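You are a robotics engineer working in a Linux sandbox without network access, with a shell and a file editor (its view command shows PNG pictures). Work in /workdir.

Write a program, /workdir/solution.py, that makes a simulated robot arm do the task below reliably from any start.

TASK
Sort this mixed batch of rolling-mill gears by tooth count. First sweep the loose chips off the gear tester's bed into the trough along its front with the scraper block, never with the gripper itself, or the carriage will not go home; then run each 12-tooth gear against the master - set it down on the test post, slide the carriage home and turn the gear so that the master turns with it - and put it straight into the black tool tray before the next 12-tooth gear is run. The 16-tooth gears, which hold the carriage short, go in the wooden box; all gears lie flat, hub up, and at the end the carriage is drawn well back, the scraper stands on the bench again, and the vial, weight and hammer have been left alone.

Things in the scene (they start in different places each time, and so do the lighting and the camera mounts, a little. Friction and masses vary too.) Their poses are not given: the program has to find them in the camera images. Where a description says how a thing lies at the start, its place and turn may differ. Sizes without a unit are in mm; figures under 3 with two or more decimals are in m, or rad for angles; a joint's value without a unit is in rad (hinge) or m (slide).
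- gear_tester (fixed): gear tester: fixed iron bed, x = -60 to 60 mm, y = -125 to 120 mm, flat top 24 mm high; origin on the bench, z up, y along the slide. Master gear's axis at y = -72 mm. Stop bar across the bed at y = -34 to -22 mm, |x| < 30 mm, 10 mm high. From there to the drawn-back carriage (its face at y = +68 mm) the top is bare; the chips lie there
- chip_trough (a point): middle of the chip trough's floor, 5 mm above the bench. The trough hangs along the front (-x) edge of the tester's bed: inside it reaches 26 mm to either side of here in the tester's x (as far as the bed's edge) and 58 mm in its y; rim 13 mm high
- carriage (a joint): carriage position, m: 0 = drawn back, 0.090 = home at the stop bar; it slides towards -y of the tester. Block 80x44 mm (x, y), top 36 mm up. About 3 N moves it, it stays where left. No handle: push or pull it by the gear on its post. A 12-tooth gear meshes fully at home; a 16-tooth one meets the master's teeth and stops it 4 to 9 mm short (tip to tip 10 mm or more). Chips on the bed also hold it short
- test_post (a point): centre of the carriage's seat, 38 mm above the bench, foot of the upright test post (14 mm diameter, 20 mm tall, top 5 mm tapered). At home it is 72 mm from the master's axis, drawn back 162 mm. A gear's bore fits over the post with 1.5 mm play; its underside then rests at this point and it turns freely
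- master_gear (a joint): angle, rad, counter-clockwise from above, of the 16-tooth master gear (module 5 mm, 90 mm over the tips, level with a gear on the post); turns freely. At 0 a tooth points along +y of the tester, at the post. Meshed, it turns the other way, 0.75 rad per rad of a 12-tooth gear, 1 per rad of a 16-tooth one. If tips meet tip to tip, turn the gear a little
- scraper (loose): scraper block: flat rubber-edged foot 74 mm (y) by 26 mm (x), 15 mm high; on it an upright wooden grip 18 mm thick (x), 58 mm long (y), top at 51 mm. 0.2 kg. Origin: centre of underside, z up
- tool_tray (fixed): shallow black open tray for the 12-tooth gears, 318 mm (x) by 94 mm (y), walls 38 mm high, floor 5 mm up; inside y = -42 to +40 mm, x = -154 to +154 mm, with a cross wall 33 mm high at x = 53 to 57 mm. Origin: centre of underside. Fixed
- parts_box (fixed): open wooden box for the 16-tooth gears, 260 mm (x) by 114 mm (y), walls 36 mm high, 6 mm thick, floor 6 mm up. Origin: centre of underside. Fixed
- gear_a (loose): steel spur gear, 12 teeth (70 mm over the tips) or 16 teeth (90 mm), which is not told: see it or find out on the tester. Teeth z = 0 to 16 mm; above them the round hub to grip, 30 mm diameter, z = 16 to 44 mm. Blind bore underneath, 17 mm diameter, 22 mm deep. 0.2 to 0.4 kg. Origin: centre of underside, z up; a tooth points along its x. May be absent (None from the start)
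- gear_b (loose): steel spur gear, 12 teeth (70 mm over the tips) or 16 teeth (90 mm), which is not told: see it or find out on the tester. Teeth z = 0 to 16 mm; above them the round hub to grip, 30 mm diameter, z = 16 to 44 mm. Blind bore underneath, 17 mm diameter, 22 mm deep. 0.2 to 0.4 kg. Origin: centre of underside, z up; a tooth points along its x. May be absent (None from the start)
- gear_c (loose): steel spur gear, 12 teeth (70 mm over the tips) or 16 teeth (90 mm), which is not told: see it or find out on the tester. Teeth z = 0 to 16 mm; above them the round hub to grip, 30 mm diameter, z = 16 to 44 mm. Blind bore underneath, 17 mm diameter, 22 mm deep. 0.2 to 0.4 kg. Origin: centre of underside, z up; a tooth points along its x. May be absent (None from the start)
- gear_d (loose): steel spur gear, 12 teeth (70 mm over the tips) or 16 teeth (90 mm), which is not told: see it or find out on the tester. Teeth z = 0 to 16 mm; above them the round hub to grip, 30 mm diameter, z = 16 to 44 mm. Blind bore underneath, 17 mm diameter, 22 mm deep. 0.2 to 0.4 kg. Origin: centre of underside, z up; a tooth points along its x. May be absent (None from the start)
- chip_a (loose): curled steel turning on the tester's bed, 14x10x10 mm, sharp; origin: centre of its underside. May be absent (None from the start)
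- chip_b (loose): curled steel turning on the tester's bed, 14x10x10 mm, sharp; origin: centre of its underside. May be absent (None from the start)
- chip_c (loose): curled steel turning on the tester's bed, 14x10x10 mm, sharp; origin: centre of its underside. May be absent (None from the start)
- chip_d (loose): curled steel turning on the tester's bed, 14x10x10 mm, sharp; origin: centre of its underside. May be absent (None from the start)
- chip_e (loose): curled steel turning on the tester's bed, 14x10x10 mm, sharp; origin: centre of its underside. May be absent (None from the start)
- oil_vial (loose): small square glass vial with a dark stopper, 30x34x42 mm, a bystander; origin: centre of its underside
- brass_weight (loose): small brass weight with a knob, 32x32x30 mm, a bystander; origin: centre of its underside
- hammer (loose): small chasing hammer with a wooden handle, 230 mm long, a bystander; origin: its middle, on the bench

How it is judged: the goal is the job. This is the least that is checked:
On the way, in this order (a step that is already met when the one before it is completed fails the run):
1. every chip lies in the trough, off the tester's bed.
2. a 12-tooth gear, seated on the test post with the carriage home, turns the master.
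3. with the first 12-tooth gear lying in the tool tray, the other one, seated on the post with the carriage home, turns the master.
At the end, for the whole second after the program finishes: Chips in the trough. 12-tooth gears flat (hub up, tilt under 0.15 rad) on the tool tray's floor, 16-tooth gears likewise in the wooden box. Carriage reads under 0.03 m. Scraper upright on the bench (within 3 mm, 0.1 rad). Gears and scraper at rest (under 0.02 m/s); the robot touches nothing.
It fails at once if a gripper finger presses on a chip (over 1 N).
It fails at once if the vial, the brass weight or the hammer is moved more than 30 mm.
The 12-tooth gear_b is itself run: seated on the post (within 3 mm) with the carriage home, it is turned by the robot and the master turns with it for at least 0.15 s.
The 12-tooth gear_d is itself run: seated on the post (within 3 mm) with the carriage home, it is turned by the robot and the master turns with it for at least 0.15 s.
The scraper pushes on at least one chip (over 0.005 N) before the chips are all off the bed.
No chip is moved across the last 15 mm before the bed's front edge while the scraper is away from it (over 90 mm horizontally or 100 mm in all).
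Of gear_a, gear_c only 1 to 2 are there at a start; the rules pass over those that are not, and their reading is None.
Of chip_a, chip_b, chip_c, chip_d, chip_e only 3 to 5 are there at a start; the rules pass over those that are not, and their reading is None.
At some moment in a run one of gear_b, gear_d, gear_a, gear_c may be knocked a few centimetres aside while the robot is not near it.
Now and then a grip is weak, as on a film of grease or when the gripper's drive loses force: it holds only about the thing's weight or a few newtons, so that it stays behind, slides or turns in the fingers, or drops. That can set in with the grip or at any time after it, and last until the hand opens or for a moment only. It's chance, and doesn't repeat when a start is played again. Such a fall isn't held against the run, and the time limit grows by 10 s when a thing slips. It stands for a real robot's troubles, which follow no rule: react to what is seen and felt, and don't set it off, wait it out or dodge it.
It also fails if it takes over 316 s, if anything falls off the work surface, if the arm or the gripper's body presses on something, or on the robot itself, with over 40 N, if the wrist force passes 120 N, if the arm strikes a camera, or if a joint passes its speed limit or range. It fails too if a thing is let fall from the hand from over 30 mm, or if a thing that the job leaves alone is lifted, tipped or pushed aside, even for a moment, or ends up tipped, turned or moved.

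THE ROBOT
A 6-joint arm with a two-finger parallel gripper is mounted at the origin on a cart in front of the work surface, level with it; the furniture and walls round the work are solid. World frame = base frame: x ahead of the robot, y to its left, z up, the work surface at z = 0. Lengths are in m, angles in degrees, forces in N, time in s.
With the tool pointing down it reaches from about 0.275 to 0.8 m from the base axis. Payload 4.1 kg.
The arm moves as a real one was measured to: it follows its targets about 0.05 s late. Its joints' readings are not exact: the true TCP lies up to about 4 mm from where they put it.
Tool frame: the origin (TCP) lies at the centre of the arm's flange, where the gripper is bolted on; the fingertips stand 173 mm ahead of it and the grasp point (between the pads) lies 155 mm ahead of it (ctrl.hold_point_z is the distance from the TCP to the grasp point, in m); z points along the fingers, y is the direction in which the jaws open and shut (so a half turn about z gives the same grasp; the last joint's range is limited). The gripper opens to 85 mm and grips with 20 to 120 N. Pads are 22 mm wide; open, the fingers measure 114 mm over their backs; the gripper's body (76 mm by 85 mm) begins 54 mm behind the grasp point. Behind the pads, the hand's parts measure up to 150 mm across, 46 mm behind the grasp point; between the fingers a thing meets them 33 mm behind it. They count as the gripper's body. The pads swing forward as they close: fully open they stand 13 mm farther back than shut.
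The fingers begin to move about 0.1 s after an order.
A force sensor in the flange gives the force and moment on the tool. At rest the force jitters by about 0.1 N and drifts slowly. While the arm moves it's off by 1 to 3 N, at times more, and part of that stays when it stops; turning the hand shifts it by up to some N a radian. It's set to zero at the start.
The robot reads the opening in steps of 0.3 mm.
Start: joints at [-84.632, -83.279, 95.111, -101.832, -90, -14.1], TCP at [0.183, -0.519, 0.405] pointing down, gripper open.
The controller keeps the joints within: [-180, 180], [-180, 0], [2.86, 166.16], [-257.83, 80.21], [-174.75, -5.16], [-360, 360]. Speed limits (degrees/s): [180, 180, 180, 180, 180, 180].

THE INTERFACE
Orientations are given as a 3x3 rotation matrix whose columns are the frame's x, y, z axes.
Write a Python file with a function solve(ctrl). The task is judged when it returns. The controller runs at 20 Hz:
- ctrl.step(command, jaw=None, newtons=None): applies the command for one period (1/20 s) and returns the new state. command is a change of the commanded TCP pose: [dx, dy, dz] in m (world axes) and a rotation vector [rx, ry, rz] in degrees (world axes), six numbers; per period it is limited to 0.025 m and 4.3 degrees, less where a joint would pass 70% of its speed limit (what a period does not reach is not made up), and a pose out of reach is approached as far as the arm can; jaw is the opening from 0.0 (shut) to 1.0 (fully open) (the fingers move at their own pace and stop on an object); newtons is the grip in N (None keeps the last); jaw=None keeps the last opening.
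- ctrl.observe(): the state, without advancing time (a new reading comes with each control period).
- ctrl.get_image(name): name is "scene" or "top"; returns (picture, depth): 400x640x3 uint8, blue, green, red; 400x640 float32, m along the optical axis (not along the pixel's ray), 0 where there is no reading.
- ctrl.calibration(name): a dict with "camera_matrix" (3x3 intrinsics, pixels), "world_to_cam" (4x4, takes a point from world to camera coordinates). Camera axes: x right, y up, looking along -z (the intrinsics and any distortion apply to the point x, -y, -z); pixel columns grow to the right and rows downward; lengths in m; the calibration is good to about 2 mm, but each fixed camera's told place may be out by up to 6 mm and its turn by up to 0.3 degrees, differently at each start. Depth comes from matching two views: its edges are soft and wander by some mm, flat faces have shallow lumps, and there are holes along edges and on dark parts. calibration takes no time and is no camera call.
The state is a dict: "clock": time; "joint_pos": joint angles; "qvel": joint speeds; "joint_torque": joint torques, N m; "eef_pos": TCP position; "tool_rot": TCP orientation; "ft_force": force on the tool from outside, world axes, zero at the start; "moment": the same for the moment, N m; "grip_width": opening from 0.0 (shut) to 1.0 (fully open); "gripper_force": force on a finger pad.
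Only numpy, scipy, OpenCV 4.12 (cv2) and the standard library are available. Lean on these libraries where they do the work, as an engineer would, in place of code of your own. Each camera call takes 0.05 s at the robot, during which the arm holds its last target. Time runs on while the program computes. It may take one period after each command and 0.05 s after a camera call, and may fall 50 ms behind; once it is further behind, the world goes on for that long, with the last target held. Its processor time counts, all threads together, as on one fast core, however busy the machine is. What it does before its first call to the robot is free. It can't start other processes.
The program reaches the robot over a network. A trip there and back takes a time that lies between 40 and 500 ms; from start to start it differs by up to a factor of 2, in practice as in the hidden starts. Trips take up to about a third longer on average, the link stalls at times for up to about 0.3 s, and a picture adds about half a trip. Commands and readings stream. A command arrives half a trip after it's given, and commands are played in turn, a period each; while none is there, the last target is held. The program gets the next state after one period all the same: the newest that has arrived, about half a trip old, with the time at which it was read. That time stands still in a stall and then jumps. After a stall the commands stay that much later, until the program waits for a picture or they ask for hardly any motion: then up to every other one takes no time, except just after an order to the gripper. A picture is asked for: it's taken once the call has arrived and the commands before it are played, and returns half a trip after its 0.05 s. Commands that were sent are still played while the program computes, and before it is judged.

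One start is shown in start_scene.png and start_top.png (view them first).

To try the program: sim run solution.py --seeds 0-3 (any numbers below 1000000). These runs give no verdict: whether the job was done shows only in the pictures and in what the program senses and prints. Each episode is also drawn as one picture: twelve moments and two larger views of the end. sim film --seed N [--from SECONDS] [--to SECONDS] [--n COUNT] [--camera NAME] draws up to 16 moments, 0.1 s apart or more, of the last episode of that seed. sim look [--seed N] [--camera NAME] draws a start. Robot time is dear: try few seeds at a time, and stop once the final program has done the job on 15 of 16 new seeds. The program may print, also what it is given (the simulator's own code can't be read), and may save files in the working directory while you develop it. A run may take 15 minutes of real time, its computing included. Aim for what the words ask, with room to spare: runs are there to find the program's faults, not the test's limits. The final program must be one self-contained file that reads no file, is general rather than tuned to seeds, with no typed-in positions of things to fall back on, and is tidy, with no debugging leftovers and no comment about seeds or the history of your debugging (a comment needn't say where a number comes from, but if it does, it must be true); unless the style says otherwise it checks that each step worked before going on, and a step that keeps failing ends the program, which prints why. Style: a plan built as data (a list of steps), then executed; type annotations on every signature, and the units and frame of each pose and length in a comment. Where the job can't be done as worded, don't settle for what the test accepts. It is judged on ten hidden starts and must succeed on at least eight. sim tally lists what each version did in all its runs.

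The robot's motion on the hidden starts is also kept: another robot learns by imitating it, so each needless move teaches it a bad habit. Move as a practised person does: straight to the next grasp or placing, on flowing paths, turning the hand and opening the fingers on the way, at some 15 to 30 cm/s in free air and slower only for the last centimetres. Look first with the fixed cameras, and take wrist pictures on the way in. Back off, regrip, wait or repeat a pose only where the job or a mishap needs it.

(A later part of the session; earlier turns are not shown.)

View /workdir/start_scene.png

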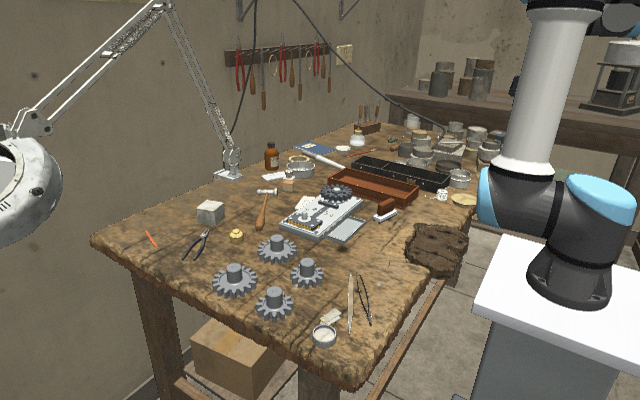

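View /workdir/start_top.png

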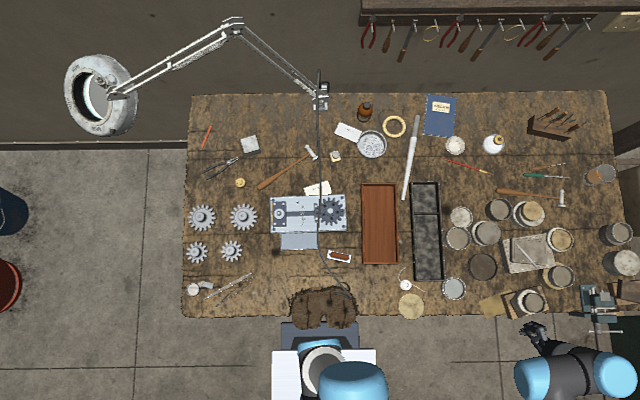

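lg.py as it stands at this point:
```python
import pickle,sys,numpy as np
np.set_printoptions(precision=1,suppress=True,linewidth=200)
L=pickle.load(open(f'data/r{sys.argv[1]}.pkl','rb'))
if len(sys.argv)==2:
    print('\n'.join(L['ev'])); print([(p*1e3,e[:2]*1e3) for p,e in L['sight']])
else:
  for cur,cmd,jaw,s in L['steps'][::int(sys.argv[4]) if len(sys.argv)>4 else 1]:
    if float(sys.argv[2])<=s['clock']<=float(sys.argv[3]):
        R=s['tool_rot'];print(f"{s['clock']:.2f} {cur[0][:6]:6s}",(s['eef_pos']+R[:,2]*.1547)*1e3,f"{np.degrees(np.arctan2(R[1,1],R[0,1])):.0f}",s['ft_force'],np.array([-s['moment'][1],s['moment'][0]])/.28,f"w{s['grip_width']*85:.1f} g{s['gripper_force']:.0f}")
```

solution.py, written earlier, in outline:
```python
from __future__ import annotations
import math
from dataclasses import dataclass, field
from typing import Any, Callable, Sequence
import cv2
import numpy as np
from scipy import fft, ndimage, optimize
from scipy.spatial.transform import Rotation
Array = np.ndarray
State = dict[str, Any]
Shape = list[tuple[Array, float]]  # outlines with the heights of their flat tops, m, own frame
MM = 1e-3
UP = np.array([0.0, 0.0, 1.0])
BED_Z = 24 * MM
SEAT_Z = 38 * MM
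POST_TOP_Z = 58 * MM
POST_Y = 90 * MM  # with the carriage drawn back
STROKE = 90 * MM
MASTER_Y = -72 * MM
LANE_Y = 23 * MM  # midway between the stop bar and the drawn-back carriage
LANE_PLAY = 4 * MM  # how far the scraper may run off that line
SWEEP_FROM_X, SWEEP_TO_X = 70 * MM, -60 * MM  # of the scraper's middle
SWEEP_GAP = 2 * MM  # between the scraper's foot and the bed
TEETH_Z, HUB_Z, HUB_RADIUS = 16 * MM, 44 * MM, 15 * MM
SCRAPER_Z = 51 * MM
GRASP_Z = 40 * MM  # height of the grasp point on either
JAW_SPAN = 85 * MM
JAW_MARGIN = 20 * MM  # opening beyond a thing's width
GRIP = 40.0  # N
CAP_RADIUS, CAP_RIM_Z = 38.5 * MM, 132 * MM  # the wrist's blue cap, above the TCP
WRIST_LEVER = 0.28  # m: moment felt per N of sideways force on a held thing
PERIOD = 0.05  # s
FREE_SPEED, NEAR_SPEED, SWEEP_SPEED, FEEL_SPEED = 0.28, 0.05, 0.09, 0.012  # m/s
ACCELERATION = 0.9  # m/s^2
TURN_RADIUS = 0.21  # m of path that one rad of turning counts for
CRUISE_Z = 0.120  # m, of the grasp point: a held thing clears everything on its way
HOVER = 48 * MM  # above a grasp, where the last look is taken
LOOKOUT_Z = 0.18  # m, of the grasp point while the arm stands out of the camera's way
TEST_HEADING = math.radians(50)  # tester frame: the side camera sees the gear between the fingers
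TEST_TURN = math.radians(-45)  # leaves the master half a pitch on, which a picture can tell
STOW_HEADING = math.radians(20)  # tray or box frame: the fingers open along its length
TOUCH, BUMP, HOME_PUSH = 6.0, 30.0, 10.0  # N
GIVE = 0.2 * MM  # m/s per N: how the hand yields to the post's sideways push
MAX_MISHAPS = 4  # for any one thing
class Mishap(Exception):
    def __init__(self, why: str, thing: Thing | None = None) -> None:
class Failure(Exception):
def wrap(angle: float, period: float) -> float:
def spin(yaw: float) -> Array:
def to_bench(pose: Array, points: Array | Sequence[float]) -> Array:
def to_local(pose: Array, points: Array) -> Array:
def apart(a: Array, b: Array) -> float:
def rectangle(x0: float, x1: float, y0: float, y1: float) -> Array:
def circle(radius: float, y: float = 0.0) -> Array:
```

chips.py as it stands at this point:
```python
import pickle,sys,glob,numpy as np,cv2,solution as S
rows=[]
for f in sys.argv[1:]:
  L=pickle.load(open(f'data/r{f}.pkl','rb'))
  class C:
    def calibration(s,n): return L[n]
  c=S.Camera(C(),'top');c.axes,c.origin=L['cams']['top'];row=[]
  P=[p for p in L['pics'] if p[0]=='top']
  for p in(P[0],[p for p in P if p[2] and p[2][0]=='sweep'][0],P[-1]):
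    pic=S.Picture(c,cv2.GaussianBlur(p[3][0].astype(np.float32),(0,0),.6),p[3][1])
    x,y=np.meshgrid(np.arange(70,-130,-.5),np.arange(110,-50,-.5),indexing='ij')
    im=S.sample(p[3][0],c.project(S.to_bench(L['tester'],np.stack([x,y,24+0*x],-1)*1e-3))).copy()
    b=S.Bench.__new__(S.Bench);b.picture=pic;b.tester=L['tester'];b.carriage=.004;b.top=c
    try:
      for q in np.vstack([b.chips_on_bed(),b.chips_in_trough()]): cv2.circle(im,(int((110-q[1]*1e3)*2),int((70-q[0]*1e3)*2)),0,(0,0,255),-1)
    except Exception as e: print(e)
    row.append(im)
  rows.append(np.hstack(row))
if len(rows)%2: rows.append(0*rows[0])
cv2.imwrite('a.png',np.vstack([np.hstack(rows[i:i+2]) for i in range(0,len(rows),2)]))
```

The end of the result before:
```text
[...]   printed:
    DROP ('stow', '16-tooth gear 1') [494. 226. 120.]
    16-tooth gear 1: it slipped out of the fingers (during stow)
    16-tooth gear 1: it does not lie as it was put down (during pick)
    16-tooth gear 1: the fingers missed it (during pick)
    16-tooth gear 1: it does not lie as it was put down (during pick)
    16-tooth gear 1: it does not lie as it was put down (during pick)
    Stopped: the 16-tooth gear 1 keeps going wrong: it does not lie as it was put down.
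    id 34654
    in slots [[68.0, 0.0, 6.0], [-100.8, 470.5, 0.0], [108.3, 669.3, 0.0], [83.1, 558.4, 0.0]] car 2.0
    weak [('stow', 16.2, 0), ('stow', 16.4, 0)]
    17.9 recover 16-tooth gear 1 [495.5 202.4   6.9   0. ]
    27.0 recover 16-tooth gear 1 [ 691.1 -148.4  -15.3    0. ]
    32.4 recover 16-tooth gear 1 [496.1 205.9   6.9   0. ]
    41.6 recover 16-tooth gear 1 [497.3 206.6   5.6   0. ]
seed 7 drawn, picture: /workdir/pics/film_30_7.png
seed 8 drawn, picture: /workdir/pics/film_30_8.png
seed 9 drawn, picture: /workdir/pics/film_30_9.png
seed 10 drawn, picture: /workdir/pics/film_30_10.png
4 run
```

```bash
cd /workdir; cat > drops.py <<'E'
import pickle,sys,numpy as np,cv2,solution as S
o=[]
for a in sys.argv[1:]:
  f,t,x,y=a.split(',');L=pickle.load(open(f'data/r{f}.pkl','rb'));row=[]
  class C:
    def calibration(s,n): return L[n]
  for n in('top','scene'):
    c=S.Camera(C(),n);c.axes,c.origin=L['cams'][n]
    p=min((p for p in L['pics'] if p[0]==n),key=lambda p:abs(p[1]['clock']-float(t)))
    u,v=c.project(np.array([float(x),float(y),30])*1e-3).astype(int)
    im=cv2.resize(p[3][0][v-35:v+35,u-40:u+40],None,fx=4,fy=4,interpolation=cv2.INTER_CUBIC);cv2.putText(im,f"{f} {p[1]['clock']:.1f}",(5,20),0,.6,(0,255,255),2);row.append(im)
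    if n=='top':
      z=S.Picture(c,None,p[3][1]).cloud()[v-35:v+35,u-40:u+40,2]
      row.append(cv2.resize(cv2.applyColorMap(np.clip(np.nan_to_num(z)/.1*255,0,255).astype(np.uint8),cv2.COLORMAP_TURBO),None,fx=4,fy=4,interpolation=cv2.INTER_NEAREST))
  o.append(np.hstack(row))
if len(o)%2:o.append(0*o[0])
cv2.imwrite('a.png',np.vstack([np.hstack(o[i:i+2]) for i in range(0,len(o),2)]))
E
python3 drops.py 21850,25.1,512,93 21850,34.6,512,93 42066,18.1,569,65 42066,48.5,620,-60 47403,16.4,541,287 47403,28.1,530,143 47403,43.6,700,-180 47403,67.2,430,-10 34654,17.9,495,202 34654,32.4,495,202; python3 lg.py 21850 25 29.5 3;  python3 lg.py 34654 20 23 2
```

View /workdir/a.png

```text
25.10 recove [ 506.3 -119.8  179.2] -159 [-0.1 -0.3  0.1] [-0.1 -0.3] w50.1 g0
25.84 pick   [ 505.6 -121.6  180. ] -159 [0.1 0.4 0.2] [0.1 0. ] w50.1 g0
25.99 pick   [ 504.9 -116.5  178.6] -159 [ 0.1 -0.9  0.1] [ 0.1 -0.4] w50.1 g0
26.14 pick   [501.8 -95.7 173. ] -160 [ 0.4 -1.4  0. ] [-0.2 -0.3] w50.1 g0
26.29 pick   [496.6 -61.7 164.1] -161 [-1.3 -1.1  0.4] [-0.8  0.2] w50.1 g0
26.44 pick   [491.2 -25.9 154.7] -161 [-0.9 -0.2  0.9] [-1.3  0.4] w50.1 g0
26.59 pick   [485.8   9.8 145.3] -162 [-1.2 -0.4  1.9] [-1.8  0.5] w50.1 g0
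26.74 pick   [480.5  45.3 135. ] -162 [-1.5 -0.1  1.3] [-2.3  0.7] w50.1 g0
26.89 pick   [475.3  79.3 121.3] -162 [-1.8  0.   2.4] [-2.8  0.9] w50.1 g0
27.04 pick   [471.6 101.6 104.1] -161 [-2.4  0.7  0.2] [-3.3  1.3] w50.1 g0
27.39 pick   [471.2 105.4  93.4] -161 [-1.7 -0.   1.5] [-3.   0.8] w50.1 g0
27.54 pick   [471.7 105.3  92.8] -161 [-2.2  0.   1.7] [-3.   0.8] w50.1 g0
27.69 pick   [477.6 103.7  83.8] -161 [-2.2  0.2  1.9] [-3.   0.9] w50.1 g0
27.84 pick   [488.4 100.5  65.8] -161 [-1.5 -0.1  1.2] [-3.1  0.8] w50.1 g0
27.99 pick   [494.8  98.6  55. ] -161 [-1.6  0.   0.5] [-3.   0.8] w50.1 g0
28.14 pick   [496.4  98.1  53.3] -161 [-5.   0.   7.3] [-3.1 -0.1] w50.1 g3
28.29 pick   [496.3  98.2  53.2] -161 [1.  3.8 7.5] [3.  1.9] w44.2 g5
28.44 stow   [498.2  98.2  55.9] -161 [-2.4  1.7 29.5] [ 9.  -2.3] w29.9 g37
28.59 stow   [498.3  98.2  56.5] -161 [-2.6  2.  15.6] [ 2.8 -0.6] w29.6 g38
28.74 stow   [498.6  98.2  56.6] -161 [-1.5  0.7  2.5] [-1.9  0.7] w35.5 g1
29.24 pick   [498.1  98.2  56. ] -161 [-2.   0.5  0.7] [-3.1  0.9] w50.1 g0
29.39 pick   [498.   98.1  62. ] -161 [-1.4  0.1  0.1] [-3.3  0.9] w50.1 g0
20.06 pick   [496.3 192.6 124.1] -97 [ 0.7 -3.9  1.1] [-0.2  1.8] w50.1 g0
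20.16 pick   [495.  211.5 115.6] -92 [ 0.8 -2.7 -0.3] [-0.4  2.3] w50.1 g0
20.26 pick   [494.  225.1 105.1] -89 [ 1.4 -1.9  0.9] [-0.4  2.7] w50.1 g0
20.36 pick   [493.4 230.6  95.3] -87 [ 2.2 -3.6 -0.4] [-0.4  2.6] w50.1 g0
20.61 pick   [493.5 231.   90.9] -87 [ 1.5 -4.2  1.6] [-0.3  2.1] w50.1 g0
20.71 pick   [493.6 230.8  90.4] -87 [ 1.6 -3.9  1.9] [-0.3  2.1] w50.1 g0
20.81 pick   [493.8 229.5  85.9] -87 [ 1.7 -3.9  2.3] [-0.3  2. ] w50.1 g0
20.91 pick   [494.  225.9  74.4] -87 [ 1.2 -3.9  1.3] [-0.3  2.1] w50.1 g0
21.01 pick   [494.  221.6  60.5] -87 [ 1.5 -4.   0.6] [-0.4  2.1] w50.1 g0
21.11 pick   [494.  218.4  50.5] -87 [ 1.4 -4.1  1. ] [-0.3  2. ] w50.1 g0
21.21 pick   [494.1 217.1  46.1] -87 [ 1.4 -4.4  0.9] [-0.3  2.1] w50.1 g0
21.31 pick   [494.2 216.7  45. ] -87 [ 1.5 -4.1  1. ] [-0.3  2.1] w50.1 g0
21.41 pick   [494.2 216.8  45.1] -87 [ 1.3 -4.   1.2] [-0.3  2.1] w50.1 g0
21.51 pick   [494.3 216.9  45.1] -87 [ 1.3 -2.2  2. ] [-0.4  3.3] w38.0 g1
21.61 pick   [495.2 217.   46.3] -87 [ 1.6 -1.  14.4] [0.4 3.2] w29.1 g38
21.71 stow   [495.1 217.2  46.3] -87 [ 2.6 -1.5 12.4] [1.  3.2] w29.1 g39
21.81 stow   [495.3 217.3  46.7] -87 [-0.2 -4.1  5.7] [-1.9  1.8] w28.8 g39
21.91 stow   [495.3 217.2  46.5] -87 [ 1.3 -4.3  1. ] [-0.4  2.1] w33.6 g0
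22.29 pick   [495.1 217.2  46.3] -87 [ 1.5 -4.4  0.8] [-0.3  2.1] w50.1 g0
22.39 pick   [495.  217.1  48.4] -87 [ 1.3 -3.7 -0.4] [-0.3  2.2] w50.1 g0
22.49 pick   [494.9 217.1  57.1] -87 [ 1.6 -4.2 -1. ] [-0.2  2.3] w50.1 g0
22.59 pick   [495.  217.1  73.9] -87 [ 1.3 -3.5 -0.4] [-0.2  2.2] w50.1 g0
22.69 pick   [496.2 218.2  91.7] -87 [ 1.  -5.4  0.7] [-0.6  1.8] w50.1 g0
22.79 pick   [502.2 224.6 104.5] -89 [ 0.7 -4.5  1.4] [-0.5  1.7] w50.1 g0
22.89 pick   [514.  236.7 113. ] -92 [ 0.7 -4.7  0.9] [-0.4  1.6] w50.1 g0
22.99 pick   [529.3 252.4 117.9] -95 [ 1.2 -4.   1.7] [-0.2  1.6] w50.1 g0
```

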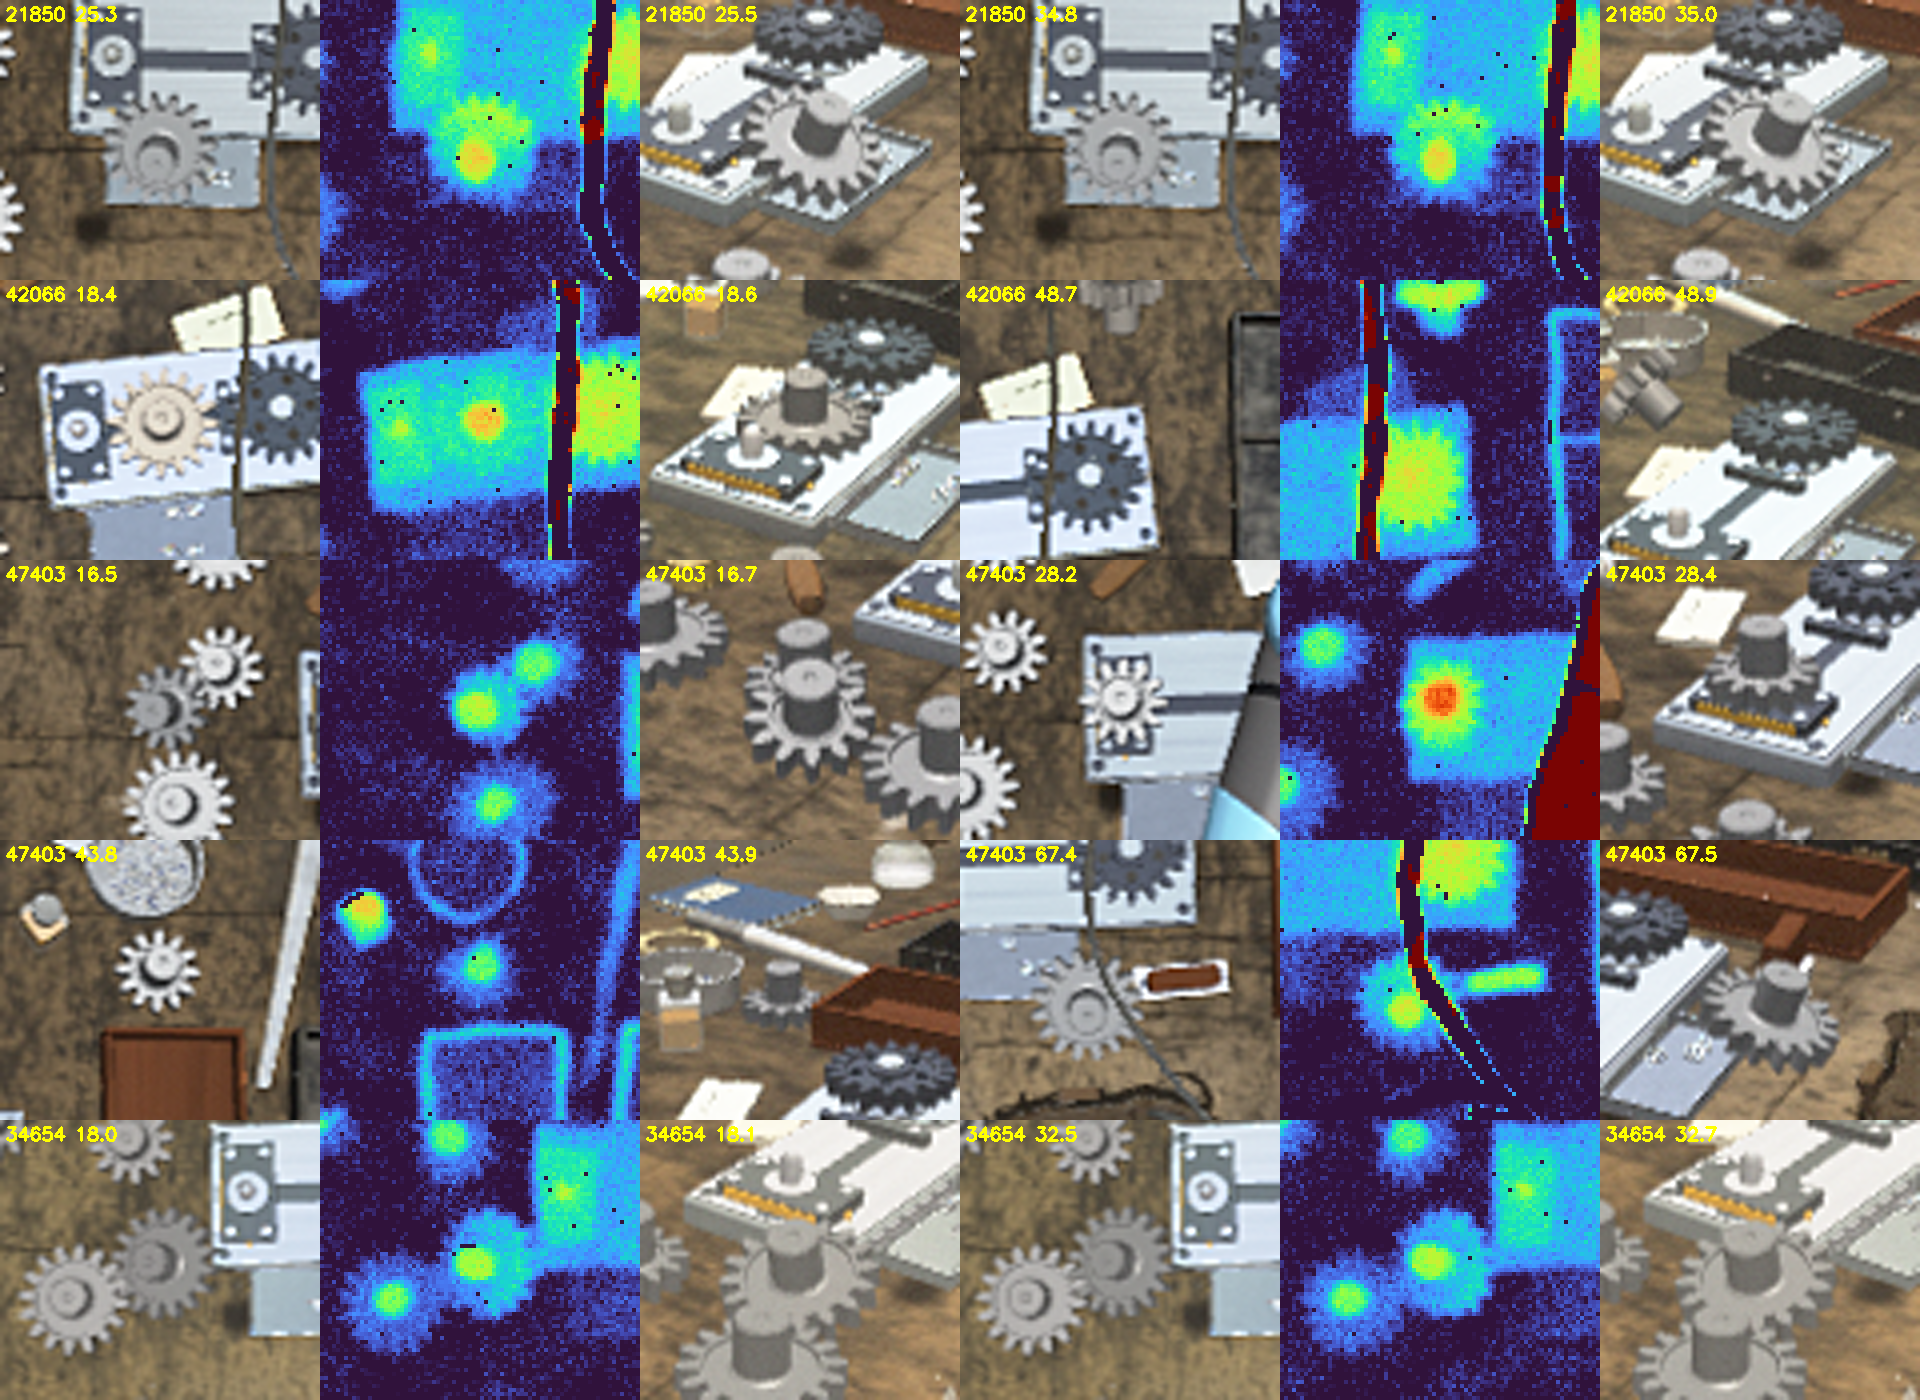

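```bash
cd /workdir; cat > off4.py <<'E'
import pickle,glob
import solution as S, numpy as np, cv2
from solution import *
np.set_printoptions(precision=1,suppress=True,linewidth=200)
class C:
    def __init__(s,d): s.d=d
    def calibration(s,n): return s.d[n+'_cal']
    def get_image(s,n): return s.d[n][K]
def marg(T,z):
    z=T.coarse(z) if hasattr(T,'coarse') else cv2.pyrDown(z)
    e=(fft.irfft2(fft.rfft2(z*z)*T.masks-2*fft.rfft2(z)*T.heights,T.SIZE)+T.energy)/T.area
    e=e.min(0);v,_,l,_=cv2.minMaxLoc(e);cv2.circle(e,l,4,1,-1);return v**.5*1e3,e.min()**.5*1e3
R=[]
for s in range(16):
  d=pickle.load(open(f'data/s{s}.pkl','rb'))
  for K in range(4):
    c=Camera(C(d),'top');p=c.shoot();c.level(p);H=HeightMap(p)
    R.append([x for T in(TESTER_TEMPLATE,*CONTAINER_TEMPLATES.values(),SCRAPER_TEMPLATE) for x in marg(T,H.z)])
  print(s,np.array(R[-1]))
R=np.array(R);print(R.max(0),R.min(0),(R[:,1::2]-R[:,::2]).min(0))
cv2.imwrite('a.png',cv2.resize(cv2.applyColorMap(np.clip(H.z/.07*255,0,255).astype(np.uint8),cv2.COLORMAP_TURBO)[::-1,::-1],None,fx=4,fy=4,interpolation=0))
E
python3 off4.py
```

View /workdir/a.png

```text
0 [ 5.3 12.1  3.9  6.1  5.9  7.   6.8 10.5]
1 [ 6.5 12.8  5.4  6.8  4.6  6.1  5.3 10.7]
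2 [ 7.7 13.   5.5  6.8  4.3  5.9  6.2 11.1]
3 [ 5.5 12.6  4.8  6.5  4.8  5.9  6.1 11. ]
4 [ 5.5 12.4  3.8  5.6  4.9  6.6  6.6 10.7]
5 [ 4.9 11.1  4.3  5.7  4.5  5.8  9.9 10.9]
6 [ 5.2 12.3  5.8  6.6  4.3  5.8  4.5 10.7]
7 [ 6.  12.5  5.   6.5  4.5  5.9  5.1 10.5]
8 [ 4.9 11.8  4.7  6.3  5.7  6.8  4.6 11.1]
9 [ 5.3 12.   6.8  7.   4.4  5.8  7.5 10.4]
10 [ 6.3 12.3  5.   6.5  4.6  5.9  3.6 10. ]
11 [ 5.8 12.4  4.1  5.6  5.8  6.8  7.8 11.1]
12 [ 6.3 11.9  5.   6.4  4.4  5.8  5.6 10.9]
13 [ 6.8 12.7  4.   5.8  5.5  6.6  8.2 10.9]
14 [ 5.1 11.1  4.4  6.2  5.4  6.7  7.1 10.9]
15 [ 5.8 12.3  5.6  6.8  4.2  5.7  7.4 11.3]
[ 7.7 13.   6.9  7.   6.3  7.   9.9 11.4] [ 4.6 11.1  3.5  5.5  3.9  5.5  3.1  9.7] [5.  0.  0.5 0.4]
```

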